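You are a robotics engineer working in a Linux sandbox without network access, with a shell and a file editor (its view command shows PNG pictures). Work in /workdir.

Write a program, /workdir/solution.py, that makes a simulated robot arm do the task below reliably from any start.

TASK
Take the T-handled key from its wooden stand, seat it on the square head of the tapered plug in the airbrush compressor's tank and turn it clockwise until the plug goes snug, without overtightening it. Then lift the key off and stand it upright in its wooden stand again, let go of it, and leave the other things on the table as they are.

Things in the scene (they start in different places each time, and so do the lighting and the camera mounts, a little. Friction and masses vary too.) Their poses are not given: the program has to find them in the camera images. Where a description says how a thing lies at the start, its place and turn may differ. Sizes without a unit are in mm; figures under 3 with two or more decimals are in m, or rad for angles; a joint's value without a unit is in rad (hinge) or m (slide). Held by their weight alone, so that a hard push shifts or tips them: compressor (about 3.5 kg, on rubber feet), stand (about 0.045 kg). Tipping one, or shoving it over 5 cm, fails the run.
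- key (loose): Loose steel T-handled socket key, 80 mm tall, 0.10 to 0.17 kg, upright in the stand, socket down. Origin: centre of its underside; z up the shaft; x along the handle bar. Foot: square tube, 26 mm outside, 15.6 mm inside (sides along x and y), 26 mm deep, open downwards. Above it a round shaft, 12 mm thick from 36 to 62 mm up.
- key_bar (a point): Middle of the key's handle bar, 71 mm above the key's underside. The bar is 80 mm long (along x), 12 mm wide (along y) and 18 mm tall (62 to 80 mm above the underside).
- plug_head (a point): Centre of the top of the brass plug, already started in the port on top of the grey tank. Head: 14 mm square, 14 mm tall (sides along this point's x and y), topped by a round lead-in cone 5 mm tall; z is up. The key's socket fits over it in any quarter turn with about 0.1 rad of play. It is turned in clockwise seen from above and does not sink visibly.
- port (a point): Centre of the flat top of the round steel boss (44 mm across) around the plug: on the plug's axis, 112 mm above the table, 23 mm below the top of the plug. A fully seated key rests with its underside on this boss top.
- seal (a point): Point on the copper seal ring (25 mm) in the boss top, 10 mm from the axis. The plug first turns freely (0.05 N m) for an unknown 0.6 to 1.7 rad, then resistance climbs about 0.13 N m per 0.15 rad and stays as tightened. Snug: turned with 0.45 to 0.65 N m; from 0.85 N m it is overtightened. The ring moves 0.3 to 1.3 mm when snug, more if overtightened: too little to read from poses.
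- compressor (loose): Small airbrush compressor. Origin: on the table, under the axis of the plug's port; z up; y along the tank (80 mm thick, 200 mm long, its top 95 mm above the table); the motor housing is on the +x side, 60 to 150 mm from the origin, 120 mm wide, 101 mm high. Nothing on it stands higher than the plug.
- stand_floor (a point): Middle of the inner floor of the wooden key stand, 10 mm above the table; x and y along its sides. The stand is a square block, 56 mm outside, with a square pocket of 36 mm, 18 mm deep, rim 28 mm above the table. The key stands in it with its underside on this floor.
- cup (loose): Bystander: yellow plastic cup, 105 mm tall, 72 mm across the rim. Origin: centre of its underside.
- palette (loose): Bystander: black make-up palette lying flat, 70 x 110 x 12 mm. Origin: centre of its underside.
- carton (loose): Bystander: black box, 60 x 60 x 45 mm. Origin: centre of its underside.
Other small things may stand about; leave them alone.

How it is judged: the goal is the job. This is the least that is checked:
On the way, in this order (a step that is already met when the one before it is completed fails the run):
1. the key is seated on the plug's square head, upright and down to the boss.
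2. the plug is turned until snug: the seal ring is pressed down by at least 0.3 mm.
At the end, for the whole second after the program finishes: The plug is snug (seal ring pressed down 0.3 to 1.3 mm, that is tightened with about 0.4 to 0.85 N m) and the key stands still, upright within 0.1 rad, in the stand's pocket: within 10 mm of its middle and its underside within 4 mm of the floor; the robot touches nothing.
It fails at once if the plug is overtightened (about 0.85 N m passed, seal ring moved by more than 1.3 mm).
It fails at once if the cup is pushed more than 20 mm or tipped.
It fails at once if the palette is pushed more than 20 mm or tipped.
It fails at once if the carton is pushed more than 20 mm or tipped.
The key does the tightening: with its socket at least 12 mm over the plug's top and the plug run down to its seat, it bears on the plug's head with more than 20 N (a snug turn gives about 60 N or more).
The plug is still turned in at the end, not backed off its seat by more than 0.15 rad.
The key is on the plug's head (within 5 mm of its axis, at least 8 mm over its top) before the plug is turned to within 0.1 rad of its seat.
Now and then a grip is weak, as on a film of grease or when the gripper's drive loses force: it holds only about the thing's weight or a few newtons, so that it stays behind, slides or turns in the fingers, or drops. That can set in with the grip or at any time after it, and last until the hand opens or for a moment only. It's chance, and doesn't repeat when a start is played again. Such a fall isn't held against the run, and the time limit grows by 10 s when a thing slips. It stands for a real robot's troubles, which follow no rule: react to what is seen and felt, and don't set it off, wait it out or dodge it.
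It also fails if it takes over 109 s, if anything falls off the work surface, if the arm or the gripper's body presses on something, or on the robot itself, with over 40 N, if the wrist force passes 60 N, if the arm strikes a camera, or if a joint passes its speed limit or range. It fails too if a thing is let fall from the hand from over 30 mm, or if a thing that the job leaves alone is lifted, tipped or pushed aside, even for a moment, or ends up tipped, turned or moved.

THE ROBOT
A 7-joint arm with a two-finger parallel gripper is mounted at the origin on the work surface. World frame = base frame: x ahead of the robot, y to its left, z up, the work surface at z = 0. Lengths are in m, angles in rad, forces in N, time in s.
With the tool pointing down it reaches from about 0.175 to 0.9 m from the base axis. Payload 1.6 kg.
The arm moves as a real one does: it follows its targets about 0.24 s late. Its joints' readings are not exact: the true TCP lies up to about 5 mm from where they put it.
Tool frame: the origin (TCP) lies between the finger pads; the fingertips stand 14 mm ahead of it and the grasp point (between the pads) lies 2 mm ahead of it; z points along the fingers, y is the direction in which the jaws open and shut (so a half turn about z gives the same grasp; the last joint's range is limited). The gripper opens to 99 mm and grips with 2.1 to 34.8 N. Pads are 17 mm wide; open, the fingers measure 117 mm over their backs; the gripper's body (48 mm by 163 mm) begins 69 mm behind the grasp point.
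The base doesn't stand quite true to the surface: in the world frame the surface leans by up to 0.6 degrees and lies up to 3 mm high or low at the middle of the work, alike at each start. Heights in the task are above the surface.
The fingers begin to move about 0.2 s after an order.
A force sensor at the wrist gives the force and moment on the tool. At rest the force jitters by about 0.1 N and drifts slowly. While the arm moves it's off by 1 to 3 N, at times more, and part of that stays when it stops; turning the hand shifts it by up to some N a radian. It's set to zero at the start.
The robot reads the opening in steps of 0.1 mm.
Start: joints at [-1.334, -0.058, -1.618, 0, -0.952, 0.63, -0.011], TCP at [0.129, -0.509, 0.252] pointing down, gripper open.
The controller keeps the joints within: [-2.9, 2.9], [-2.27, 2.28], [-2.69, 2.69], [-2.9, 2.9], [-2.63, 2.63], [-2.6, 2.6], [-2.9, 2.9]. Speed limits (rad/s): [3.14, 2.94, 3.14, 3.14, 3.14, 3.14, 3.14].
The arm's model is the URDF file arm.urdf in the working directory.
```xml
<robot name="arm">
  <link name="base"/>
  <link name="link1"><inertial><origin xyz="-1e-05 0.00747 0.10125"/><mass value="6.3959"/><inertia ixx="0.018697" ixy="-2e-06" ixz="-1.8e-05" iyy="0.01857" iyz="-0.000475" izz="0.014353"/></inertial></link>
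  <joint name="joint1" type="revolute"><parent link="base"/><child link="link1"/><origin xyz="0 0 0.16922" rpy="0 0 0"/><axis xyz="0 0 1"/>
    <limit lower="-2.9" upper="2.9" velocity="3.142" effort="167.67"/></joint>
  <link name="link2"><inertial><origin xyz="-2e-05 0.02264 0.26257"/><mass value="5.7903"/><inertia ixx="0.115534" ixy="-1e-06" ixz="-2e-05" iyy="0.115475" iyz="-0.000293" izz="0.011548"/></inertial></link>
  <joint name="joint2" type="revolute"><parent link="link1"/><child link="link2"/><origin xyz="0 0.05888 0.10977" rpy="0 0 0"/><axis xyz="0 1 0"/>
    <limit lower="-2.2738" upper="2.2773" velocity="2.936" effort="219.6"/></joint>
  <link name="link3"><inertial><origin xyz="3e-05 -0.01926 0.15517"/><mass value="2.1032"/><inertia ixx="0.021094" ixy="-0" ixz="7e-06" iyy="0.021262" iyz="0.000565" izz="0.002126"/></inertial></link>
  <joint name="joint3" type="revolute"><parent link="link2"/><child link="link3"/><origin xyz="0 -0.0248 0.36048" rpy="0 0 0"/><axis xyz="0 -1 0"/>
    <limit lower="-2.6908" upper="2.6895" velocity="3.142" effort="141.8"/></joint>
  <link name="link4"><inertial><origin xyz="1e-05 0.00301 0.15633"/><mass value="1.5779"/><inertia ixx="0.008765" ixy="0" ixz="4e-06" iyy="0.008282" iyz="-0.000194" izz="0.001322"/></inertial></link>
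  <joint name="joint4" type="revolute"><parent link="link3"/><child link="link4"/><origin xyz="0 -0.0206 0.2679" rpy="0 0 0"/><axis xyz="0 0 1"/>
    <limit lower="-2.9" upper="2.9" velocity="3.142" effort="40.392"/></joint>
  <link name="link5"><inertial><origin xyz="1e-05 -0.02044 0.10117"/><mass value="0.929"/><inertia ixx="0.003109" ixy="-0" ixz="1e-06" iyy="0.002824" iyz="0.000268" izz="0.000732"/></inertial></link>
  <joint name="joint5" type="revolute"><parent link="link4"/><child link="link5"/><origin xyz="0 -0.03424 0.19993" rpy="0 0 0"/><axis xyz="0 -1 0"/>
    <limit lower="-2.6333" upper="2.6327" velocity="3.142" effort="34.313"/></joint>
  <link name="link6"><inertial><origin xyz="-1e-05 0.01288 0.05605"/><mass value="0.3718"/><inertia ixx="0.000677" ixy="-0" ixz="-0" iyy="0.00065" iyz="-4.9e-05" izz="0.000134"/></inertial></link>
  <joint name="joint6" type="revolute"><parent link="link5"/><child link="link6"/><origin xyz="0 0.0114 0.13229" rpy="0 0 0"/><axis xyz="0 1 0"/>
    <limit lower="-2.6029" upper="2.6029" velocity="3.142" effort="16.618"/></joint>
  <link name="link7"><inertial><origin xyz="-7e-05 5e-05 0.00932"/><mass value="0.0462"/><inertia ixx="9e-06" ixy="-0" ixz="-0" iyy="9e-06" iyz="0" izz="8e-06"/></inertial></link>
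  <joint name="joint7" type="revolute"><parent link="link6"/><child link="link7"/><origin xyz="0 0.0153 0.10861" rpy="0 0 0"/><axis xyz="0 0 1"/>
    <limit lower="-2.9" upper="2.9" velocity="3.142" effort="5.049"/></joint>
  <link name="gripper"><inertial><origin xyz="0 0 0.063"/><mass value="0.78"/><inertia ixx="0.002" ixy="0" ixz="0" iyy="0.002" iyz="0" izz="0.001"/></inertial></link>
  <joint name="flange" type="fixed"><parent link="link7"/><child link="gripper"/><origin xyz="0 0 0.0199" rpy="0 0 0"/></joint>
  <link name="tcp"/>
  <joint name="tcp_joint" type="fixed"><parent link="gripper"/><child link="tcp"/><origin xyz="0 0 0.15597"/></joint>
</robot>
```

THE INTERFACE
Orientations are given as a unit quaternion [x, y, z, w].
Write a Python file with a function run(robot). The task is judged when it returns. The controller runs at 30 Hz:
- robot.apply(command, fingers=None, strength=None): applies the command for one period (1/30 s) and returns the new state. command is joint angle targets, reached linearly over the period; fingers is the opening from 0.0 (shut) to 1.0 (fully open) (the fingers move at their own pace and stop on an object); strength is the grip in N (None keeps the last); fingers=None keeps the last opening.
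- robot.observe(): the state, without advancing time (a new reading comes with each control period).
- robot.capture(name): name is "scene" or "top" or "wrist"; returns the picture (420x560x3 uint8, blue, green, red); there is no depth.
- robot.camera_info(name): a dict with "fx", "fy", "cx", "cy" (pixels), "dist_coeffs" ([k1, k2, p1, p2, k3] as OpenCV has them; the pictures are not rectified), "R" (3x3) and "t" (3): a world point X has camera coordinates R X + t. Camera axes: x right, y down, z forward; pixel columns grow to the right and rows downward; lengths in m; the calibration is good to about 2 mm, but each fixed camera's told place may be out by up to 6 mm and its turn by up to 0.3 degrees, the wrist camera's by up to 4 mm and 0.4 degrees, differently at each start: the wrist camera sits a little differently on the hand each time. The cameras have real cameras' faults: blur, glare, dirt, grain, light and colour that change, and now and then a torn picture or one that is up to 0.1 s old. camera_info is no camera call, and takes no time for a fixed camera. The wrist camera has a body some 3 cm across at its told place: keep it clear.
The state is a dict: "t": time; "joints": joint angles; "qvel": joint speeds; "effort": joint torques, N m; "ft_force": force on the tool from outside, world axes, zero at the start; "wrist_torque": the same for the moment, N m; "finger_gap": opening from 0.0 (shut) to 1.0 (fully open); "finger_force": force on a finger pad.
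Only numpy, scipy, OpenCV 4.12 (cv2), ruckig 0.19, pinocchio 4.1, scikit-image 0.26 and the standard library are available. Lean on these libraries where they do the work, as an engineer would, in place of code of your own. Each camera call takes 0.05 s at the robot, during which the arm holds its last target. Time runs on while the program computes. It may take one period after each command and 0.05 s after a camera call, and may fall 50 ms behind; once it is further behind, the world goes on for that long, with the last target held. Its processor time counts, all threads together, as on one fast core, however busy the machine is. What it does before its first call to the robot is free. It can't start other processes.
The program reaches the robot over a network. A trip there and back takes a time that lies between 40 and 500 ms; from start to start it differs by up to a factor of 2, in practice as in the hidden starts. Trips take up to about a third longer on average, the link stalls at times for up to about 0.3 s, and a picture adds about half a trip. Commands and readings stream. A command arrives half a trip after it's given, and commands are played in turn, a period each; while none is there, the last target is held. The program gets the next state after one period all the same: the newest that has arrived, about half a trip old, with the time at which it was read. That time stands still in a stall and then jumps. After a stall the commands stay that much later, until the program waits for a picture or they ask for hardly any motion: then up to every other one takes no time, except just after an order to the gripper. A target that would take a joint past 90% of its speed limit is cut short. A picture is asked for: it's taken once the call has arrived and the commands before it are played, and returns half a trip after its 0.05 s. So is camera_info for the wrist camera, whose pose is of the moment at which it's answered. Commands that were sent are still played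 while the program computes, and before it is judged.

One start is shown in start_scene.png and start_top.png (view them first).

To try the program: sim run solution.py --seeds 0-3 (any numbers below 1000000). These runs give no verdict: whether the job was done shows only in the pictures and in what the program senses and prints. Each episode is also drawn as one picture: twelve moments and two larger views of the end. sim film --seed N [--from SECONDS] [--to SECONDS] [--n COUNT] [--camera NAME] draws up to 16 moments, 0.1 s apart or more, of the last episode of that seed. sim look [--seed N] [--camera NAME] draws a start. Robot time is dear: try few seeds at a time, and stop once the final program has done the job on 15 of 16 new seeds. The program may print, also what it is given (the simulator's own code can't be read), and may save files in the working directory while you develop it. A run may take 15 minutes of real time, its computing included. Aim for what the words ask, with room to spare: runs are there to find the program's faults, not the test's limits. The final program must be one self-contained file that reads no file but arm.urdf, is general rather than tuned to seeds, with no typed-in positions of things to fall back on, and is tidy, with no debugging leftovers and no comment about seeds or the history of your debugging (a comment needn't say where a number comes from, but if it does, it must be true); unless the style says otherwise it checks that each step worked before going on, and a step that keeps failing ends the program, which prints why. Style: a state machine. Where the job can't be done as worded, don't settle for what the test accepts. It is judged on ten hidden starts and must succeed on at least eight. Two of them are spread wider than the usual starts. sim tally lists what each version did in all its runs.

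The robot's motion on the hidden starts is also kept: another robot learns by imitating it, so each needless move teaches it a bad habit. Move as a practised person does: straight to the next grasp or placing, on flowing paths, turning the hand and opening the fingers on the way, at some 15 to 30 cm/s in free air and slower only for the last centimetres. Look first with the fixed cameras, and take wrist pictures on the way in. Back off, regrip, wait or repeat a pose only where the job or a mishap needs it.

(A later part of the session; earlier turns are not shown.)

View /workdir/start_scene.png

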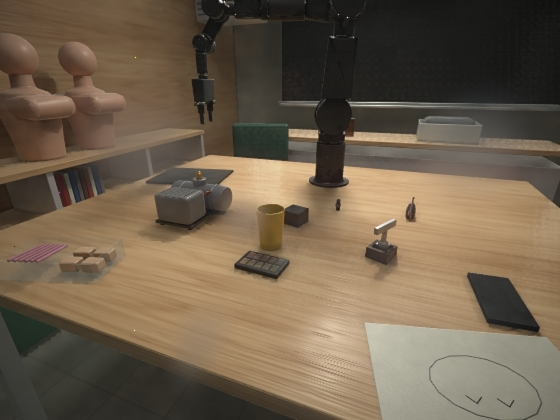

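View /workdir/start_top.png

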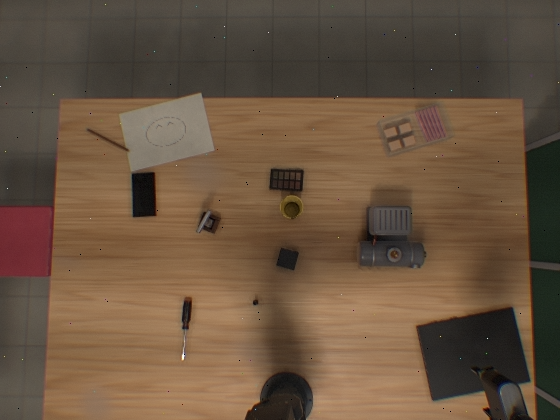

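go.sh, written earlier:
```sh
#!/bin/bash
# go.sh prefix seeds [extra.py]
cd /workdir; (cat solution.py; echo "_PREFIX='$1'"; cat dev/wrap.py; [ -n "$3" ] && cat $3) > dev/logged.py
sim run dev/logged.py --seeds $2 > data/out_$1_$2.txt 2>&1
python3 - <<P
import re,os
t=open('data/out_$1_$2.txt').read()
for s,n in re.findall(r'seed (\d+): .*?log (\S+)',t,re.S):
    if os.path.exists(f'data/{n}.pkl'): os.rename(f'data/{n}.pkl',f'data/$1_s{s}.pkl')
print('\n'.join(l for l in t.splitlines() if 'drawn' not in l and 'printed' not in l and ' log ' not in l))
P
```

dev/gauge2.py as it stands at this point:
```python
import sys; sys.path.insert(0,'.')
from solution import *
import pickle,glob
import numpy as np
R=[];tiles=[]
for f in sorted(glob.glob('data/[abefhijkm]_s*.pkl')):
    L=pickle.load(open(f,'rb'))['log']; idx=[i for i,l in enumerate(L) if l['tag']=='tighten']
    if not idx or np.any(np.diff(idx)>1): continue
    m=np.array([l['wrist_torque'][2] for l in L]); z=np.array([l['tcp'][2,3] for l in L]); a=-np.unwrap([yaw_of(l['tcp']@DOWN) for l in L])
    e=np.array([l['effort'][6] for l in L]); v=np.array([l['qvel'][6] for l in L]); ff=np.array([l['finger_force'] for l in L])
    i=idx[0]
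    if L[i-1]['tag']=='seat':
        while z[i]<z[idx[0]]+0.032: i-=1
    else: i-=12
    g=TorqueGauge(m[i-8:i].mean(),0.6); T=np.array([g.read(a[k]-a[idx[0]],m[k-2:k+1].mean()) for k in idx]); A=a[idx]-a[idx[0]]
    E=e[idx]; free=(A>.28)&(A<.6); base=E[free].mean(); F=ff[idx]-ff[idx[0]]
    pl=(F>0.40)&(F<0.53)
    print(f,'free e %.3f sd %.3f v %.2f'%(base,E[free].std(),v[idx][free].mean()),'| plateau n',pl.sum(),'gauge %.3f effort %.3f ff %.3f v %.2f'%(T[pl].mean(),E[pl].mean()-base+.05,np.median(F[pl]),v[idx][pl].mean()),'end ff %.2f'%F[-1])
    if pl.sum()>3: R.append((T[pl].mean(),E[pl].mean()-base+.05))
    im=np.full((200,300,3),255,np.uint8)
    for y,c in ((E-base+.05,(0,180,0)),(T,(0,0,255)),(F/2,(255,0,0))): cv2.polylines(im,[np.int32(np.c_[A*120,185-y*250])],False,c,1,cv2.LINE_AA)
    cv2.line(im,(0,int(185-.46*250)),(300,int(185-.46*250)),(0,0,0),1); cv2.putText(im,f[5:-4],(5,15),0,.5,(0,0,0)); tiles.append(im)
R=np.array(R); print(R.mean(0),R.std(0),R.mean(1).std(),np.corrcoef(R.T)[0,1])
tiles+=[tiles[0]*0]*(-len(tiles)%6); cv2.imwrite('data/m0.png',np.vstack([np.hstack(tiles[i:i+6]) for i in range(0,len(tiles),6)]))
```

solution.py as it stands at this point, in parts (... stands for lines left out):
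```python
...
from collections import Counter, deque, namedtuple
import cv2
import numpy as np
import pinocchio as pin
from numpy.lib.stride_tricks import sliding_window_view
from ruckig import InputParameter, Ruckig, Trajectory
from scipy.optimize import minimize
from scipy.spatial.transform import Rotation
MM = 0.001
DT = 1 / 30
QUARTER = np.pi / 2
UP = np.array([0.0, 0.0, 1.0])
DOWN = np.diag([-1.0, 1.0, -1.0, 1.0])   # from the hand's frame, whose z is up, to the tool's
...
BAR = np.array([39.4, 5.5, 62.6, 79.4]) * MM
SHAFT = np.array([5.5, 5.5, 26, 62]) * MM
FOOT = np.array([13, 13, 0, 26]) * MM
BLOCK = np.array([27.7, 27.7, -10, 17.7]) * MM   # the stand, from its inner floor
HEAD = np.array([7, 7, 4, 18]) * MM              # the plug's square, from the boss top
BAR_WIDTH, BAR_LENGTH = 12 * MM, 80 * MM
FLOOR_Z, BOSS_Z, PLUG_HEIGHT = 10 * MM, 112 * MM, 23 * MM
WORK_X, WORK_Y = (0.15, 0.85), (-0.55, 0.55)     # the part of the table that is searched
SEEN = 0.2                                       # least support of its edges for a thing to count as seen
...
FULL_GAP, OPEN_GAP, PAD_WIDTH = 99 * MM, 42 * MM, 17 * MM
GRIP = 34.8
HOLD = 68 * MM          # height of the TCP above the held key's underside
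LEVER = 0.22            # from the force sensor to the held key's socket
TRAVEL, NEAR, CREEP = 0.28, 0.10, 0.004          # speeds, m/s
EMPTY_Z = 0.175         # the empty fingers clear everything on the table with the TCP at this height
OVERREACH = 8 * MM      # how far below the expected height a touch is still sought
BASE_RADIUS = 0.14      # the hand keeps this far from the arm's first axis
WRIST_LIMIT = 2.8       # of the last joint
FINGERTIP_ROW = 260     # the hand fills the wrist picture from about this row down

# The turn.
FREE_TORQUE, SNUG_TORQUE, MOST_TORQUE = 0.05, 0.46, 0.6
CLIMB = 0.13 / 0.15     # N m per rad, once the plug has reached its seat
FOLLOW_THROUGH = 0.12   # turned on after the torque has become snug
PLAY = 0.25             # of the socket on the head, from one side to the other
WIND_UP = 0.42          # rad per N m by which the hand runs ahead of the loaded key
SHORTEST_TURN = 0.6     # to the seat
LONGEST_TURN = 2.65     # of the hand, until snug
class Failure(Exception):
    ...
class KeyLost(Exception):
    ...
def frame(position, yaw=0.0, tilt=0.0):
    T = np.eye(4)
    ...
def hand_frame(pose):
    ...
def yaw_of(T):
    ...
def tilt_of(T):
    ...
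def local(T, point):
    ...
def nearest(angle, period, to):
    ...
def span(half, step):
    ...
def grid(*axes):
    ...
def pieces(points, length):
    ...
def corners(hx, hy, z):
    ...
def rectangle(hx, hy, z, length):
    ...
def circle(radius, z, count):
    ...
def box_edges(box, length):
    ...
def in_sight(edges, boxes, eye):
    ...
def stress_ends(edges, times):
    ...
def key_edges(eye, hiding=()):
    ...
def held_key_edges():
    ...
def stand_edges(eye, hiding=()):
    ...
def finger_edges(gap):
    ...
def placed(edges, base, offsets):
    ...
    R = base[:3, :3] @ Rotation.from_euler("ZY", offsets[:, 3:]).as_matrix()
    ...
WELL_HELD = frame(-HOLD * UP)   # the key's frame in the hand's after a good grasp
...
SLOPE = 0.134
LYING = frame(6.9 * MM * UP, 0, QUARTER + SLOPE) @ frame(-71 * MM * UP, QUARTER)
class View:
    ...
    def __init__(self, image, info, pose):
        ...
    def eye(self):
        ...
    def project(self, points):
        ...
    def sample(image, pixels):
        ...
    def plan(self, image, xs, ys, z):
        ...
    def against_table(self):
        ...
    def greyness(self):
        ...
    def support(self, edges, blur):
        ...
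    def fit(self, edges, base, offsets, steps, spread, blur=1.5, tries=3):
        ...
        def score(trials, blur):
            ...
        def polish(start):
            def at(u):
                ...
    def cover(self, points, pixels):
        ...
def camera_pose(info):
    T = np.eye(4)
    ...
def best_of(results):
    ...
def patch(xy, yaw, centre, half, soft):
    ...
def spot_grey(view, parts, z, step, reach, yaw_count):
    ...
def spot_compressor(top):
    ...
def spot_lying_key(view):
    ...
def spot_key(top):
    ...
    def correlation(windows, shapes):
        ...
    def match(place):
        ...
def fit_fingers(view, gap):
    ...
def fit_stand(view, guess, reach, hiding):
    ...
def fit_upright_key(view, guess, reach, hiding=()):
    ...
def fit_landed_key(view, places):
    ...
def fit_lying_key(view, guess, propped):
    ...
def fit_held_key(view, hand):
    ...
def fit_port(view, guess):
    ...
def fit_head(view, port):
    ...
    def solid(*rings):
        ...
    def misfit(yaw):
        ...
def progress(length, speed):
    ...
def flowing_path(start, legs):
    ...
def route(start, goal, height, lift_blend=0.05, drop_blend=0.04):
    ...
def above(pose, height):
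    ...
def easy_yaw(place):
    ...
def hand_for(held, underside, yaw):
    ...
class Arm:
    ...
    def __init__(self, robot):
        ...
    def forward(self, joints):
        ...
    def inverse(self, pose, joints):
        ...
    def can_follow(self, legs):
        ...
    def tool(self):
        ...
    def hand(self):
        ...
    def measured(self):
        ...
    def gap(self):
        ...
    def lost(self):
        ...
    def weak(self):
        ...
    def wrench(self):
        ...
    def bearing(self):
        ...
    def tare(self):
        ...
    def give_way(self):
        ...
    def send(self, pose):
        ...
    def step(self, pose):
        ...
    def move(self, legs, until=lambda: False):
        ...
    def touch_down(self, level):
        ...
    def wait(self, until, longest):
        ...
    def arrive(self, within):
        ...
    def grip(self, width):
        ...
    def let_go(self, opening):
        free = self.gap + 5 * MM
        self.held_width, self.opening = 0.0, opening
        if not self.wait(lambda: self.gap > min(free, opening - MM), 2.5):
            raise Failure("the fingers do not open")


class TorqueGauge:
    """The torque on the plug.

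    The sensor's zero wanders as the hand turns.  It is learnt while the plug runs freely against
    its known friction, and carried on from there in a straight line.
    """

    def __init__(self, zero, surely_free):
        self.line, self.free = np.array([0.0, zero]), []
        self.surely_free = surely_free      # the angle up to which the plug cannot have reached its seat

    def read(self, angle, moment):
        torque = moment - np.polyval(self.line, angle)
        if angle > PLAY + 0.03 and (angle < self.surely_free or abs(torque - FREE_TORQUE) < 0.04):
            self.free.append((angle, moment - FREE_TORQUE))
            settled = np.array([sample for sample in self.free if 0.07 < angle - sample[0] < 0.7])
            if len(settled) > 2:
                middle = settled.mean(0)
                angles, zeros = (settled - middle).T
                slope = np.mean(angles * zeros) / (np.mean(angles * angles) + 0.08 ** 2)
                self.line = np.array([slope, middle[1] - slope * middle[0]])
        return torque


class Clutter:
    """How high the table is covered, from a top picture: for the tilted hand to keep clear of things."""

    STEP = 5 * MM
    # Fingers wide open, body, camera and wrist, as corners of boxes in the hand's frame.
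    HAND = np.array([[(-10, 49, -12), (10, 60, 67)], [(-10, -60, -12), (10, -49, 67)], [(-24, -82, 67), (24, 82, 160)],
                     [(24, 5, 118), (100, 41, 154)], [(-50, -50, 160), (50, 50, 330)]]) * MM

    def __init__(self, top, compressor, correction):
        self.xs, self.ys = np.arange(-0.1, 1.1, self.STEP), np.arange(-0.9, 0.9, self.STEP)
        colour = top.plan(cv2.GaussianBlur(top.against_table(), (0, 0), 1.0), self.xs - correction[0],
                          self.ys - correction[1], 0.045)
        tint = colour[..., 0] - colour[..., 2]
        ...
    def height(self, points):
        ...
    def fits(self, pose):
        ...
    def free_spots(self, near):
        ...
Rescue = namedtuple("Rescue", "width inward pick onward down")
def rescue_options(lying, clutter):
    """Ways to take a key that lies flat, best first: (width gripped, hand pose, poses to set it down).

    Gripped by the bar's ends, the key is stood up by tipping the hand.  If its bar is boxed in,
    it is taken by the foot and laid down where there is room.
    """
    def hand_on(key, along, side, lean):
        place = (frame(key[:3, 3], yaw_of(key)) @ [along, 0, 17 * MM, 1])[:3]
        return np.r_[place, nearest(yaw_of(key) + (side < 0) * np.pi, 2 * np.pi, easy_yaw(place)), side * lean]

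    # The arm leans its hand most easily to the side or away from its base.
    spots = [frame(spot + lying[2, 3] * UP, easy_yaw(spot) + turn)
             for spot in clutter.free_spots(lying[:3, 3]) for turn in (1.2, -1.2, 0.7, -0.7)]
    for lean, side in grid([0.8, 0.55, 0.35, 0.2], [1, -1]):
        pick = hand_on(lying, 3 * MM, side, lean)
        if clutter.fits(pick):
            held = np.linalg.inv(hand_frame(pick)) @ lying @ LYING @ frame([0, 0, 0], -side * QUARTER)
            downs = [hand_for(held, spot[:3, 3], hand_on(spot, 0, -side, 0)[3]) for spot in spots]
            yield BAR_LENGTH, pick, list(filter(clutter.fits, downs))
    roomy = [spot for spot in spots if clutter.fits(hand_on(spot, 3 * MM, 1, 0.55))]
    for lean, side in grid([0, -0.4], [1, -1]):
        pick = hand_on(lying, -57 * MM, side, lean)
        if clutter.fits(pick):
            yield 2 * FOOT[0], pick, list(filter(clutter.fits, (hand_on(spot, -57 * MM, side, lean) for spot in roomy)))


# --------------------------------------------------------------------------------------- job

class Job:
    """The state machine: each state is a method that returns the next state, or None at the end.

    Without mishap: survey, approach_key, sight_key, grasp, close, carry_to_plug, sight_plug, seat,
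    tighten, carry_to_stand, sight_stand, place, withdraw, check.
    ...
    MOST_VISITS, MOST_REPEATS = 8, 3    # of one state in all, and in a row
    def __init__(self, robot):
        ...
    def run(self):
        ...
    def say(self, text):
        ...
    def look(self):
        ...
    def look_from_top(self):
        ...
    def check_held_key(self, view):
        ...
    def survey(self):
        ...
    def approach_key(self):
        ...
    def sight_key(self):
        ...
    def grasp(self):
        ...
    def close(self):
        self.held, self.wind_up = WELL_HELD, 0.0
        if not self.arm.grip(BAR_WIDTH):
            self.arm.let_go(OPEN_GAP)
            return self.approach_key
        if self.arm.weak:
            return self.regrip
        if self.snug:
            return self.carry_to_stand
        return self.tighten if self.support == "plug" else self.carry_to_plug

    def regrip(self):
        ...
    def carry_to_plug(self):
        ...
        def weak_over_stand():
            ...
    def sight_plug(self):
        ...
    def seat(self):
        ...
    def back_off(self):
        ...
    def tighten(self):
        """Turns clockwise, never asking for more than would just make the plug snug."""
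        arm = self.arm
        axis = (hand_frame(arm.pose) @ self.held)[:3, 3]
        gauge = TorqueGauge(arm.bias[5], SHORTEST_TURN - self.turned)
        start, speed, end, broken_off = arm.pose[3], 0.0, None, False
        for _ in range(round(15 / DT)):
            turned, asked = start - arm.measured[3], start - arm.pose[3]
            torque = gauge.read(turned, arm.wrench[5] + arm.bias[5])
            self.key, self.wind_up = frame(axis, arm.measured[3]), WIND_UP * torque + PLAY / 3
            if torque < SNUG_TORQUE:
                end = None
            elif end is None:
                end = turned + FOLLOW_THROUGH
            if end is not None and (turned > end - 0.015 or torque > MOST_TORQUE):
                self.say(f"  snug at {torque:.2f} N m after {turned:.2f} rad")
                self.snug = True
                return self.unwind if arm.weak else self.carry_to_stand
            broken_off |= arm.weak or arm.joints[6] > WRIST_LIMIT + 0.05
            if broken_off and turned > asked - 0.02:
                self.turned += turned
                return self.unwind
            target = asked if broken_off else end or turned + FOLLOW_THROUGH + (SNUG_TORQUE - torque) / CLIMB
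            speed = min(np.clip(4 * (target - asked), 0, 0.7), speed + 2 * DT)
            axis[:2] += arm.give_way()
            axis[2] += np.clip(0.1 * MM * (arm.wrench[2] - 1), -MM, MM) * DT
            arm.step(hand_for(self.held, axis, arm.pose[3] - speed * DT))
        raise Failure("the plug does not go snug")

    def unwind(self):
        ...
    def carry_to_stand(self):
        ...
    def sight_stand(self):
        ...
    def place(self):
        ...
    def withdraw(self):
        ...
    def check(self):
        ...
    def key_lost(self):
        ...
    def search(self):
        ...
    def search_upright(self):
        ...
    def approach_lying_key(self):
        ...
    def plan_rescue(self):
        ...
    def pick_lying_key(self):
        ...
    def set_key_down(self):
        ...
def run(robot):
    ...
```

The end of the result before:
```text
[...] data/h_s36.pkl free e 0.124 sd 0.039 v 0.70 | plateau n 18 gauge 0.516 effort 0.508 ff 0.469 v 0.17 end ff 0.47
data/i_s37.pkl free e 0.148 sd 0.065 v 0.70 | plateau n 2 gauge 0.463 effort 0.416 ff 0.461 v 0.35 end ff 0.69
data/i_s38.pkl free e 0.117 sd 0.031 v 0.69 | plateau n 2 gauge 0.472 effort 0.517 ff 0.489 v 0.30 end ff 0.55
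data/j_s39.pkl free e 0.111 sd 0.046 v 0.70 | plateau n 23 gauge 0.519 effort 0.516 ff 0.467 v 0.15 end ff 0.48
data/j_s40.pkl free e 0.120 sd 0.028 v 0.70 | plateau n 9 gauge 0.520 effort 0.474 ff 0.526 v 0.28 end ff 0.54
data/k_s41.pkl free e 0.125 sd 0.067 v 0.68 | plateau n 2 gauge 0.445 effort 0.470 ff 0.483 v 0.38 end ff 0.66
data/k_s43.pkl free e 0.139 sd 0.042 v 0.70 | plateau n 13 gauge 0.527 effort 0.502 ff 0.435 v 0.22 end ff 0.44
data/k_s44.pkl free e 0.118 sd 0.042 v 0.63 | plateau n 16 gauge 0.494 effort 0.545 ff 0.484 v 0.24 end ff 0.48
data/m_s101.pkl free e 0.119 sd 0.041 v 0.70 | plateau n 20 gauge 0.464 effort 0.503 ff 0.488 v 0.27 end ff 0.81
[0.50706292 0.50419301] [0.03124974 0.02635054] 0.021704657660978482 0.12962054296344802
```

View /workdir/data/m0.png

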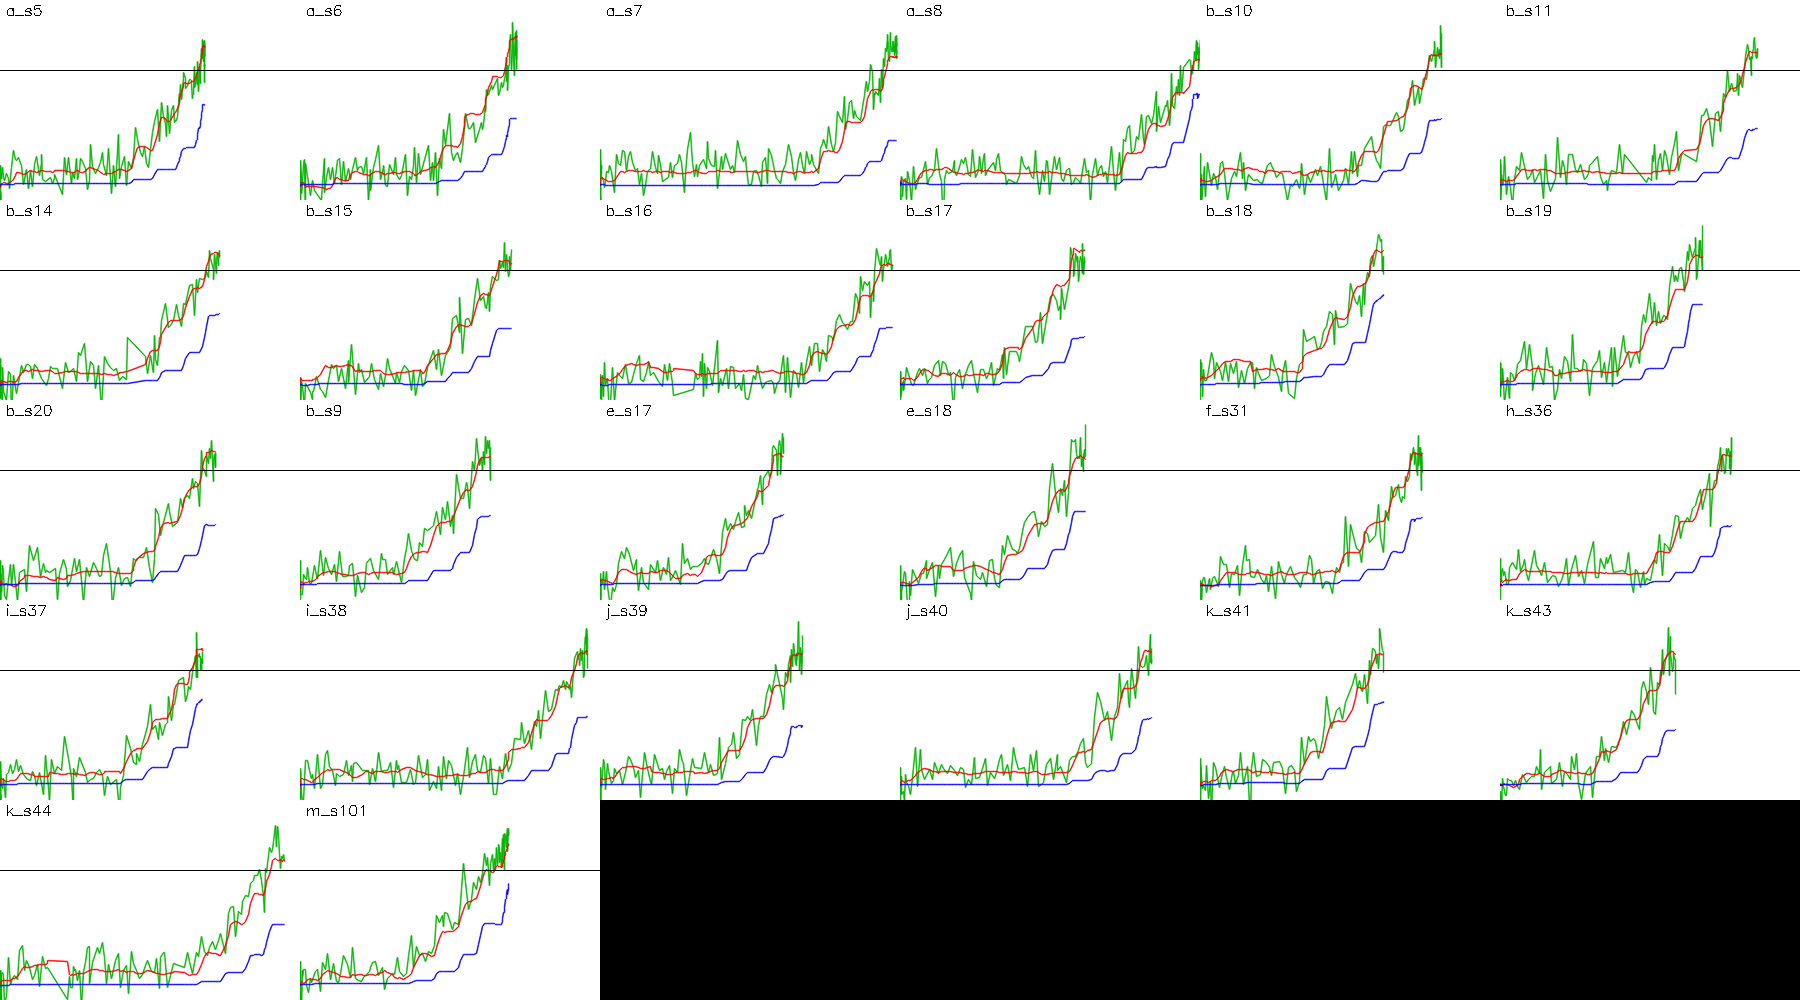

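```bash
cd /workdir && cp solution.py dev/solution_v12.py && python3 - <<'P'
s=open('solution.py').read()
a=s.index("class TorqueGauge:"); b=s.index("class Clutter:")
s=s[:a]+'''class TorqueGauge:
    """The torque on the plug.

    The wrist sensor's zero wanders as the hand turns.  It is learnt while the plug runs freely
    against its known friction, and carried on from there in a straight line.  The last joint's
    motor torque is noisy but does not wander, and gets an equal say in what error remains.
    """

    def __init__(self, zero, surely_free):
        self.line, self.free = np.array([0.0, zero]), []
        self.surely_free = surely_free      # the angle up to which the plug cannot have reached its seat
        self.joint_friction, self.motor_surplus = [], deque(maxlen=20)

    def read(self, angle, moment, motor):
        torque = moment - np.polyval(self.line, angle)
        self.motor_surplus.append(motor - torque)
        if angle > PLAY + 0.03 and (angle < self.surely_free or abs(torque - FREE_TORQUE) < 0.04):
            self.free.append((angle, moment - FREE_TORQUE))
            self.joint_friction.append(motor - FREE_TORQUE)
            settled = np.array([sample for sample in self.free if 0.07 < angle - sample[0] < 0.7])
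            if len(settled) > 2:
                middle = settled.mean(0)
                angles, zeros = (settled - middle).T
                slope = np.mean(angles * zeros) / (np.mean(angles * angles) + 0.08 ** 2)
                self.line = np.array([slope, middle[1] - slope * middle[0]])
        if len(self.joint_friction) < 10:
            return torque
        return torque + (np.mean(self.motor_surplus) - np.mean(self.joint_friction)) / 2


'''+s[b:]
s=s.replace('gauge.read(turned, arm.wrench[5] + arm.bias[5])','gauge.read(turned, arm.wrench[5] + arm.bias[5], arm.state["effort"][6])')
open('solution.py','w').write(s)
P
cat > dev/gauge3.py <<'P'
import sys; sys.path.insert(0,'.'); sys.path.insert(0,'dev')
from solution import *
import solution_v12 as old
import pickle,glob
R=[]
for f in sorted(glob.glob('data/[abefhijkm]_s*.pkl')):
    L=pickle.load(open(f,'rb'))['log']; idx=[i for i,l in enumerate(L) if l['tag']=='tighten']
    if not idx or np.any(np.diff(idx)>1): continue
    m=np.array([l['wrist_torque'][2] for l in L]); z=np.array([l['tcp'][2,3] for l in L]); a=-np.unwrap([yaw_of(l['tcp']@DOWN) for l in L])
    e=np.array([l['effort'][6] for l in L]); ff=np.array([l['finger_force'] for l in L])
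    i=idx[0]
    if L[i-1]['tag']=='seat':
        while z[i]<z[idx[0]]+0.032: i-=1
    else: i-=12
    g=old.TorqueGauge(m[i-8:i].mean(),0.6); T=np.array([g.read(a[k]-a[idx[0]],m[k-2:k+1].mean()) for k in idx])
    g=TorqueGauge(m[i-8:i].mean(),0.6); U=np.array([g.read(a[k]-a[idx[0]],m[k-2:k+1].mean(),e[k]) for k in idx]); A=a[idx]-a[idx[0]]
    F=ff[idx]-ff[idx[0]]
    k=np.argmax(U>0.45); a0=A[k]
    if 's101' in f: a0=A[np.argmax(F>0.42)]
    lo=(A>a0-0.14)&(A<a0-0.055); hi=(A>a0+0.03)&(A<a0+0.11)
    if not hi.any(): continue
    R.append((T[lo].mean(),T[hi].mean(),U[lo].mean(),U[hi].mean())); print(f,np.round(R[-1],3), round(U[lo].max(),3), round(U[hi].min(),3))
R=np.array(R); print(R.mean(0).round(3),R.std(0).round(3),R.min(0).round(3),R.max(0).round(3))
P
python3 dev/gauge3.py
```

```text
data/a_s5.pkl [0.408 0.556 0.402 0.539] 0.409 0.535
data/a_s6.pkl [0.43  0.587 0.406 0.56 ] 0.411 0.521
data/a_s7.pkl [0.378 0.512 0.392 0.523] 0.404 0.514
data/a_s8.pkl [0.368 0.501 0.383 0.514] 0.387 0.504
data/b_s10.pkl [0.385 0.518 0.386 0.521] 0.398 0.51
data/b_s11.pkl [0.388 0.53  0.382 0.518] 0.391 0.513
data/b_s14.pkl [0.385 0.524 0.377 0.506] 0.381 0.491
data/b_s15.pkl [0.361 0.496 0.368 0.499] 0.376 0.489
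data/b_s16.pkl [0.358 0.482 0.381 0.502] 0.386 0.497
data/b_s17.pkl [0.397 0.536 0.377 0.514] 0.385 0.507
data/b_s18.pkl [0.396 0.535 0.402 0.532] 0.405 0.528
data/b_s19.pkl [0.374 0.516 0.385 0.529] 0.398 0.518
data/b_s20.pkl [0.387 0.534 0.391 0.528] 0.398 0.522
data/b_s9.pkl [0.371 0.51  0.377 0.513] 0.386 0.51
data/e_s17.pkl [0.372 0.519 0.373 0.521] 0.379 0.514
data/e_s18.pkl [0.374 0.51  0.389 0.519] 0.393 0.512
data/f_s31.pkl [0.386 0.524 0.388 0.518] 0.396 0.512
data/h_s36.pkl [0.383 0.517 0.385 0.512] 0.388 0.508
data/i_s37.pkl [0.399 0.538 0.403 0.532] 0.412 0.495
data/i_s38.pkl [0.394 0.53  0.403 0.53 ] 0.411 0.522
data/j_s39.pkl [0.396 0.522 0.402 0.519] 0.41 0.513
data/j_s40.pkl [0.386 0.531 0.389 0.523] 0.392 0.512
data/k_s41.pkl [0.38  0.522 0.401 0.531] 0.411 0.526
data/k_s43.pkl [0.372 0.528 0.377 0.531] 0.386 0.511
data/k_s44.pkl [0.362 0.5   0.378 0.52 ] 0.382 0.51
data/m_s101.pkl [0.334 0.457 0.351 0.474] 0.359 0.464
[0.382 0.521 0.386 0.52 ] [0.018 0.023 0.013 0.015] [0.334 0.457 0.351 0.474] [0.43  0.587 0.406 0.56 ]
```

```bash
cd /workdir && sed -i 's/FREE_TORQUE, SNUG_TORQUE, MOST_TORQUE = 0.05, 0.46, 0.6/FREE_TORQUE, SNUG_TORQUE, MOST_TORQUE = 0.05, 0.45, 0.6/' solution.py && dev/go.sh n 101-101 | grep "snug\|done\|Stop\|Error"; python3 - <<'P'
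import pickle,numpy as np
L=pickle.load(open('/workdir/data/n_s101.pkl','rb'))['log']; print(max(l['finger_force'] for l in L if l['tag'] in('tighten','carry_to_stand')))
P
md5sum solution.py; sim run solution.py --seeds 200-203 > data/final_200.txt 2>&1; grep -v "^ *[0-9.]* s  \(survey\|approach_key\|sight_key\|grasp\|close\|carry_to_plug\|sight_plug\|seat\|tighten\|carry_to_stand\|sight_stand\|place\|withdraw\|check\)$" data/final_200.txt; grep -c " s  [a-z]" data/final_200.txt
```

```text
     17.2 s    snug at 0.52 N m after 1.64 rad
     26.8 s    done: the key stands 1.4 mm from the middle of its stand
35.32702362164855
67fc4aff13d13d350470ec44f539727e  solution.py
seed 200: ran (31.65 s, 0.79 s of it while the program computed)
  peaks (forces smoothed over 0.04 s; joint_speed as a share of its limit): {'wrist_N': 13.36, 'joint_speed': 0.32}
  printed:
     20.1 s    snug at 0.53 N m after 1.99 rad
     30.2 s    done: the key stands 1.0 mm from the middle of its stand
seed 201: ran (32.83 s, 0.78 s of it while the program computed)
  peaks (forces smoothed over 0.04 s; joint_speed as a share of its limit): {'wrist_N': 12.85, 'joint_speed': 0.35}
  printed:
     21.7 s    snug at 0.50 N m after 2.05 rad
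     31.4 s    done: the key stands 0.7 mm from the middle of its stand
seed 202: ran (38.45 s, 0.92 s of it while the program computed)
  peaks (forces smoothed over 0.04 s; joint_speed as a share of its limit): {'wrist_N': 9.92, 'joint_speed': 0.37}
  printed:
      8.2 s    the grip is weak
     12.9 s  regrip
     27.1 s    snug at 0.50 N m after 2.52 rad
     37.1 s    done: the key stands 0.6 mm from the middle of its stand
seed 203: ran (31.78 s, 0.82 s of it while the program computed)
  peaks (forces smoothed over 0.04 s; joint_speed as a share of its limit): {'wrist_N': 9.37, 'joint_speed': 0.23}
  printed:
     20.3 s    snug at 0.52 N m after 2.23 rad
     30.4 s    done: the key stands 0.5 mm from the middle of its stand
seed 200 drawn, picture: /workdir/pics/film_60_200.png
seed 201 drawn, picture: /workdir/pics/film_60_201.png
seed 202 drawn, picture: /workdir/pics/film_60_202.png
seed 203 drawn, picture: /workdir/pics/film_60_203.png
4 run
62
```

View /workdir/pics/film_60_202.png

```bash
cd /workdir && cat > dev/fin.sh <<'P'
#!/bin/bash
cd /workdir; sim run solution.py --seeds $1 > data/final_$1.txt 2>&1
python3 - <<Q
import re
t=open('data/final_$1.txt').read()
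N='survey approach_key sight_key grasp close carry_to_plug sight_plug seat tighten carry_to_stand sight_stand place withdraw check'.split()
for b in re.split(r'(?=^seed \d+:)',t,flags=re.M)[1:]:
    st=re.findall(r' s  (\w+)$',b,flags=re.M)
    print('\n'.join(l for l in b.splitlines() if st!=N or not re.search(r' s  \w+$|printed',l)))
Q
P
chmod +x dev/fin.sh; dev/fin.sh 204-207
```

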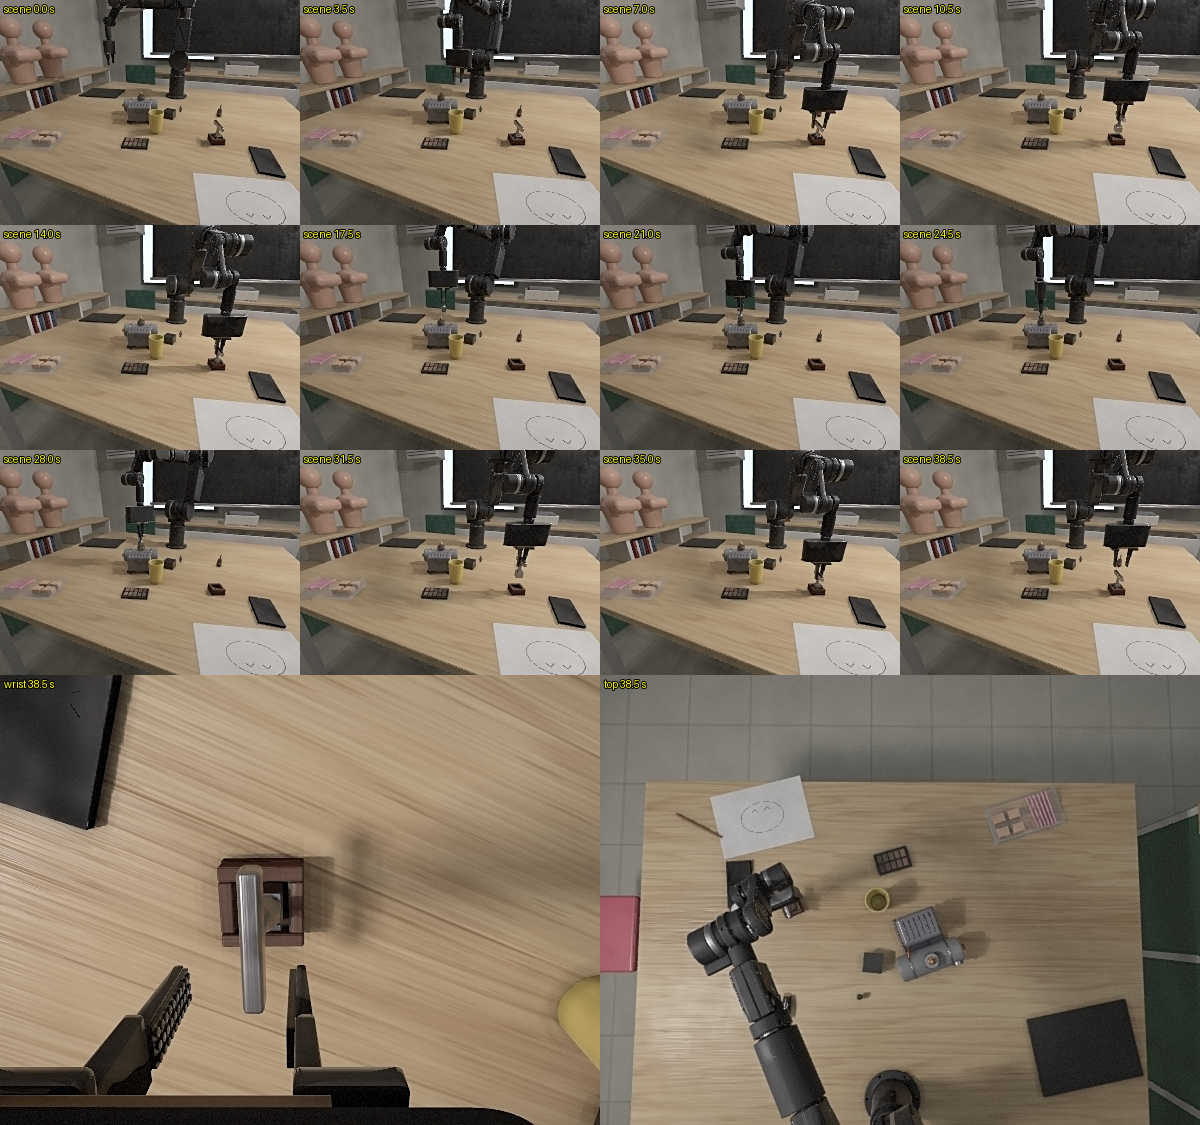

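```text
seed 204: ran (30.45 s, 0.8 s of it while the program computed)
  peaks (forces smoothed over 0.04 s; joint_speed as a share of its limit): {'wrist_N': 10.51, 'joint_speed': 0.39}
     19.5 s    snug at 0.52 N m after 2.07 rad
     29.1 s    done: the key stands 0.9 mm from the middle of its stand
seed 205: ran (30.46 s, 0.78 s of it while the program computed)
  peaks (forces smoothed over 0.04 s; joint_speed as a share of its limit): {'wrist_N': 13.79, 'joint_speed': 0.37}
     19.0 s    snug at 0.52 N m after 1.74 rad
     29.1 s    done: the key stands 0.2 mm from the middle of its stand
seed 206: ran (33.47 s, 0.78 s of it while the program computed)
  peaks (forces smoothed over 0.04 s; joint_speed as a share of its limit): {'wrist_N': 12.26, 'joint_speed': 0.24}
     21.2 s    snug at 0.53 N m after 2.12 rad
     32.1 s    done: the key stands 0.8 mm from the middle of its stand
seed 207: ran (32.21 s, 0.79 s of it while the program computed)
  peaks (forces smoothed over 0.04 s; joint_speed as a share of its limit): {'wrist_N': 11.19, 'joint_speed': 0.31}
     20.6 s    snug at 0.53 N m after 1.96 rad
     30.8 s    done: the key stands 0.7 mm from the middle of its stand
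seed 204 drawn, picture: /workdir/pics/film_64_204.png
seed 205 drawn, picture: /workdir/pics/film_64_205.png
seed 206 drawn, picture: /workdir/pics/film_64_206.png
seed 207 drawn, picture: /workdir/pics/film_64_207.png
4 run
```

```bash
cd /workdir && dev/fin.sh 208-211
```

```bash
cd /workdir && dev/fin.sh 212-215
```

```text
seed 208: ran (32.11 s, 0.8 s of it while the program computed)
  peaks (forces smoothed over 0.04 s; joint_speed as a share of its limit): {'wrist_N': 9.75, 'joint_speed': 0.22}
     20.1 s    snug at 0.50 N m after 1.63 rad
     30.7 s    done: the key stands 0.2 mm from the middle of its stand
seed 209: ran (29.61 s, 0.81 s of it while the program computed)
  peaks (forces smoothed over 0.04 s; joint_speed as a share of its limit): {'wrist_N': 11.6, 'joint_speed': 0.39}
     18.3 s    snug at 0.51 N m after 1.72 rad
     28.2 s    done: the key stands 0.7 mm from the middle of its stand
seed 210: ran (29.1 s, 0.78 s of it while the program computed)
  peaks (forces smoothed over 0.04 s; joint_speed as a share of its limit): {'wrist_N': 11.29, 'joint_speed': 0.52}
     17.8 s    snug at 0.55 N m after 2.28 rad
     27.7 s    done: the key stands 1.1 mm from the middle of its stand
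seed 211: ran (109.67 s, 1.87 s of it while the program computed)
  peaks (forces smoothed over 0.04 s; joint_speed as a share of its limit): {'wrist_N': 5.29, 'joint_speed': 0.49}
  printed:
      0.1 s  survey
      0.5 s  approach_key
      4.6 s  sight_key
      5.5 s  grasp
      6.8 s  close
      7.5 s  carry_to_plug
     10.5 s  sight_plug
     11.6 s  sight_plug
     12.0 s  sight_plug
     12.4 s  seat
     18.6 s  regrip
     19.8 s  close
     20.4 s  tighten
     26.0 s  unwind
     28.1 s  approach_key
     30.8 s  sight_key
     31.5 s  sight_key
     31.9 s  grasp
     33.0 s  close
     33.8 s  tighten
     39.1 s  unwind
     41.1 s  approach_key
     43.7 s  sight_key
     44.6 s  grasp
     45.9 s  close
     46.6 s  tighten
     52.2 s  unwind
     54.2 s  approach_key
     56.9 s  sight_key
     57.6 s  grasp
     58.8 s  close
     59.5 s  tighten
     64.9 s  unwind
     67.0 s  approach_key
     69.7 s  sight_key
     70.4 s  grasp
     71.7 s  close
     72.4 s  tighten
     77.9 s  unwind
     80.0 s  approach_key
     82.7 s  sight_key
     83.5 s  grasp
     84.7 s  close
     85.5 s  tighten
     90.8 s  unwind
     92.8 s  approach_key
     95.5 s  sight_key
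     96.2 s  grasp
     97.4 s  close
     98.1 s  tighten
    103.4 s  unwind
    105.5 s  approach_key
    Stopped: the step 'sight_key' keeps failing.
seed 208 drawn, picture: /workdir/pics/film_68_208.png
seed 209 drawn, picture: /workdir/pics/film_68_209.png
seed 210 drawn, picture: /workdir/pics/film_68_210.png
seed 211 drawn, picture: /workdir/pics/film_68_211.png
4 run
```

```text
seed 212: ran (35.16 s, 0.9 s of it while the program computed)
  peaks (forces smoothed over 0.04 s; joint_speed as a share of its limit): {'wrist_N': 10.14, 'joint_speed': 0.27}
  printed:
      0.1 s  survey
      0.5 s  approach_key
      2.9 s  sight_key
      3.7 s  grasp
      5.0 s  close
      5.7 s  carry_to_plug
      6.2 s    the grip is weak
      6.2 s  carry_to_stand
      7.0 s  sight_stand
      7.6 s    the key has moved in the fingers
      7.6 s  place
     10.2 s  regrip
     11.4 s  close
     11.9 s  carry_to_plug
     14.7 s  sight_plug
     15.4 s  seat
     19.6 s  tighten
     24.1 s    snug at 0.53 N m after 2.34 rad
     24.1 s  carry_to_stand
     27.8 s  sight_stand
     28.7 s  place
     31.9 s  withdraw
     33.1 s  check
     33.8 s    done: the key stands 1.4 mm from the middle of its stand
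seed 213: ran (29.47 s, 0.79 s of it while the program computed)
  peaks (forces smoothed over 0.04 s; joint_speed as a share of its limit): {'wrist_N': 9.39, 'joint_speed': 0.3}
     17.6 s    snug at 0.52 N m after 1.52 rad
     28.1 s    done: the key stands 0.6 mm from the middle of its stand
seed 214: ran (32.04 s, 0.77 s of it while the program computed)
  peaks (forces smoothed over 0.04 s; joint_speed as a share of its limit): {'wrist_N': 9.72, 'joint_speed': 0.25}
     19.9 s    snug at 0.51 N m after 1.74 rad
     30.7 s    done: the key stands 1.2 mm from the middle of its stand
seed 215: ran (31.37 s, 0.8 s of it while the program computed)
  peaks (forces smoothed over 0.04 s; joint_speed as a share of its limit): {'wrist_N': 9.92, 'joint_speed': 0.32}
     19.9 s    snug at 0.52 N m after 2.18 rad
     30.0 s    done: the key stands 0.9 mm from the middle of its stand
seed 212 drawn, picture: /workdir/pics/film_72_212.png
seed 213 drawn, picture: /workdir/pics/film_72_213.png
seed 214 drawn, picture: /workdir/pics/film_72_214.png
seed 215 drawn, picture: /workdir/pics/film_72_215.png
4 run
```

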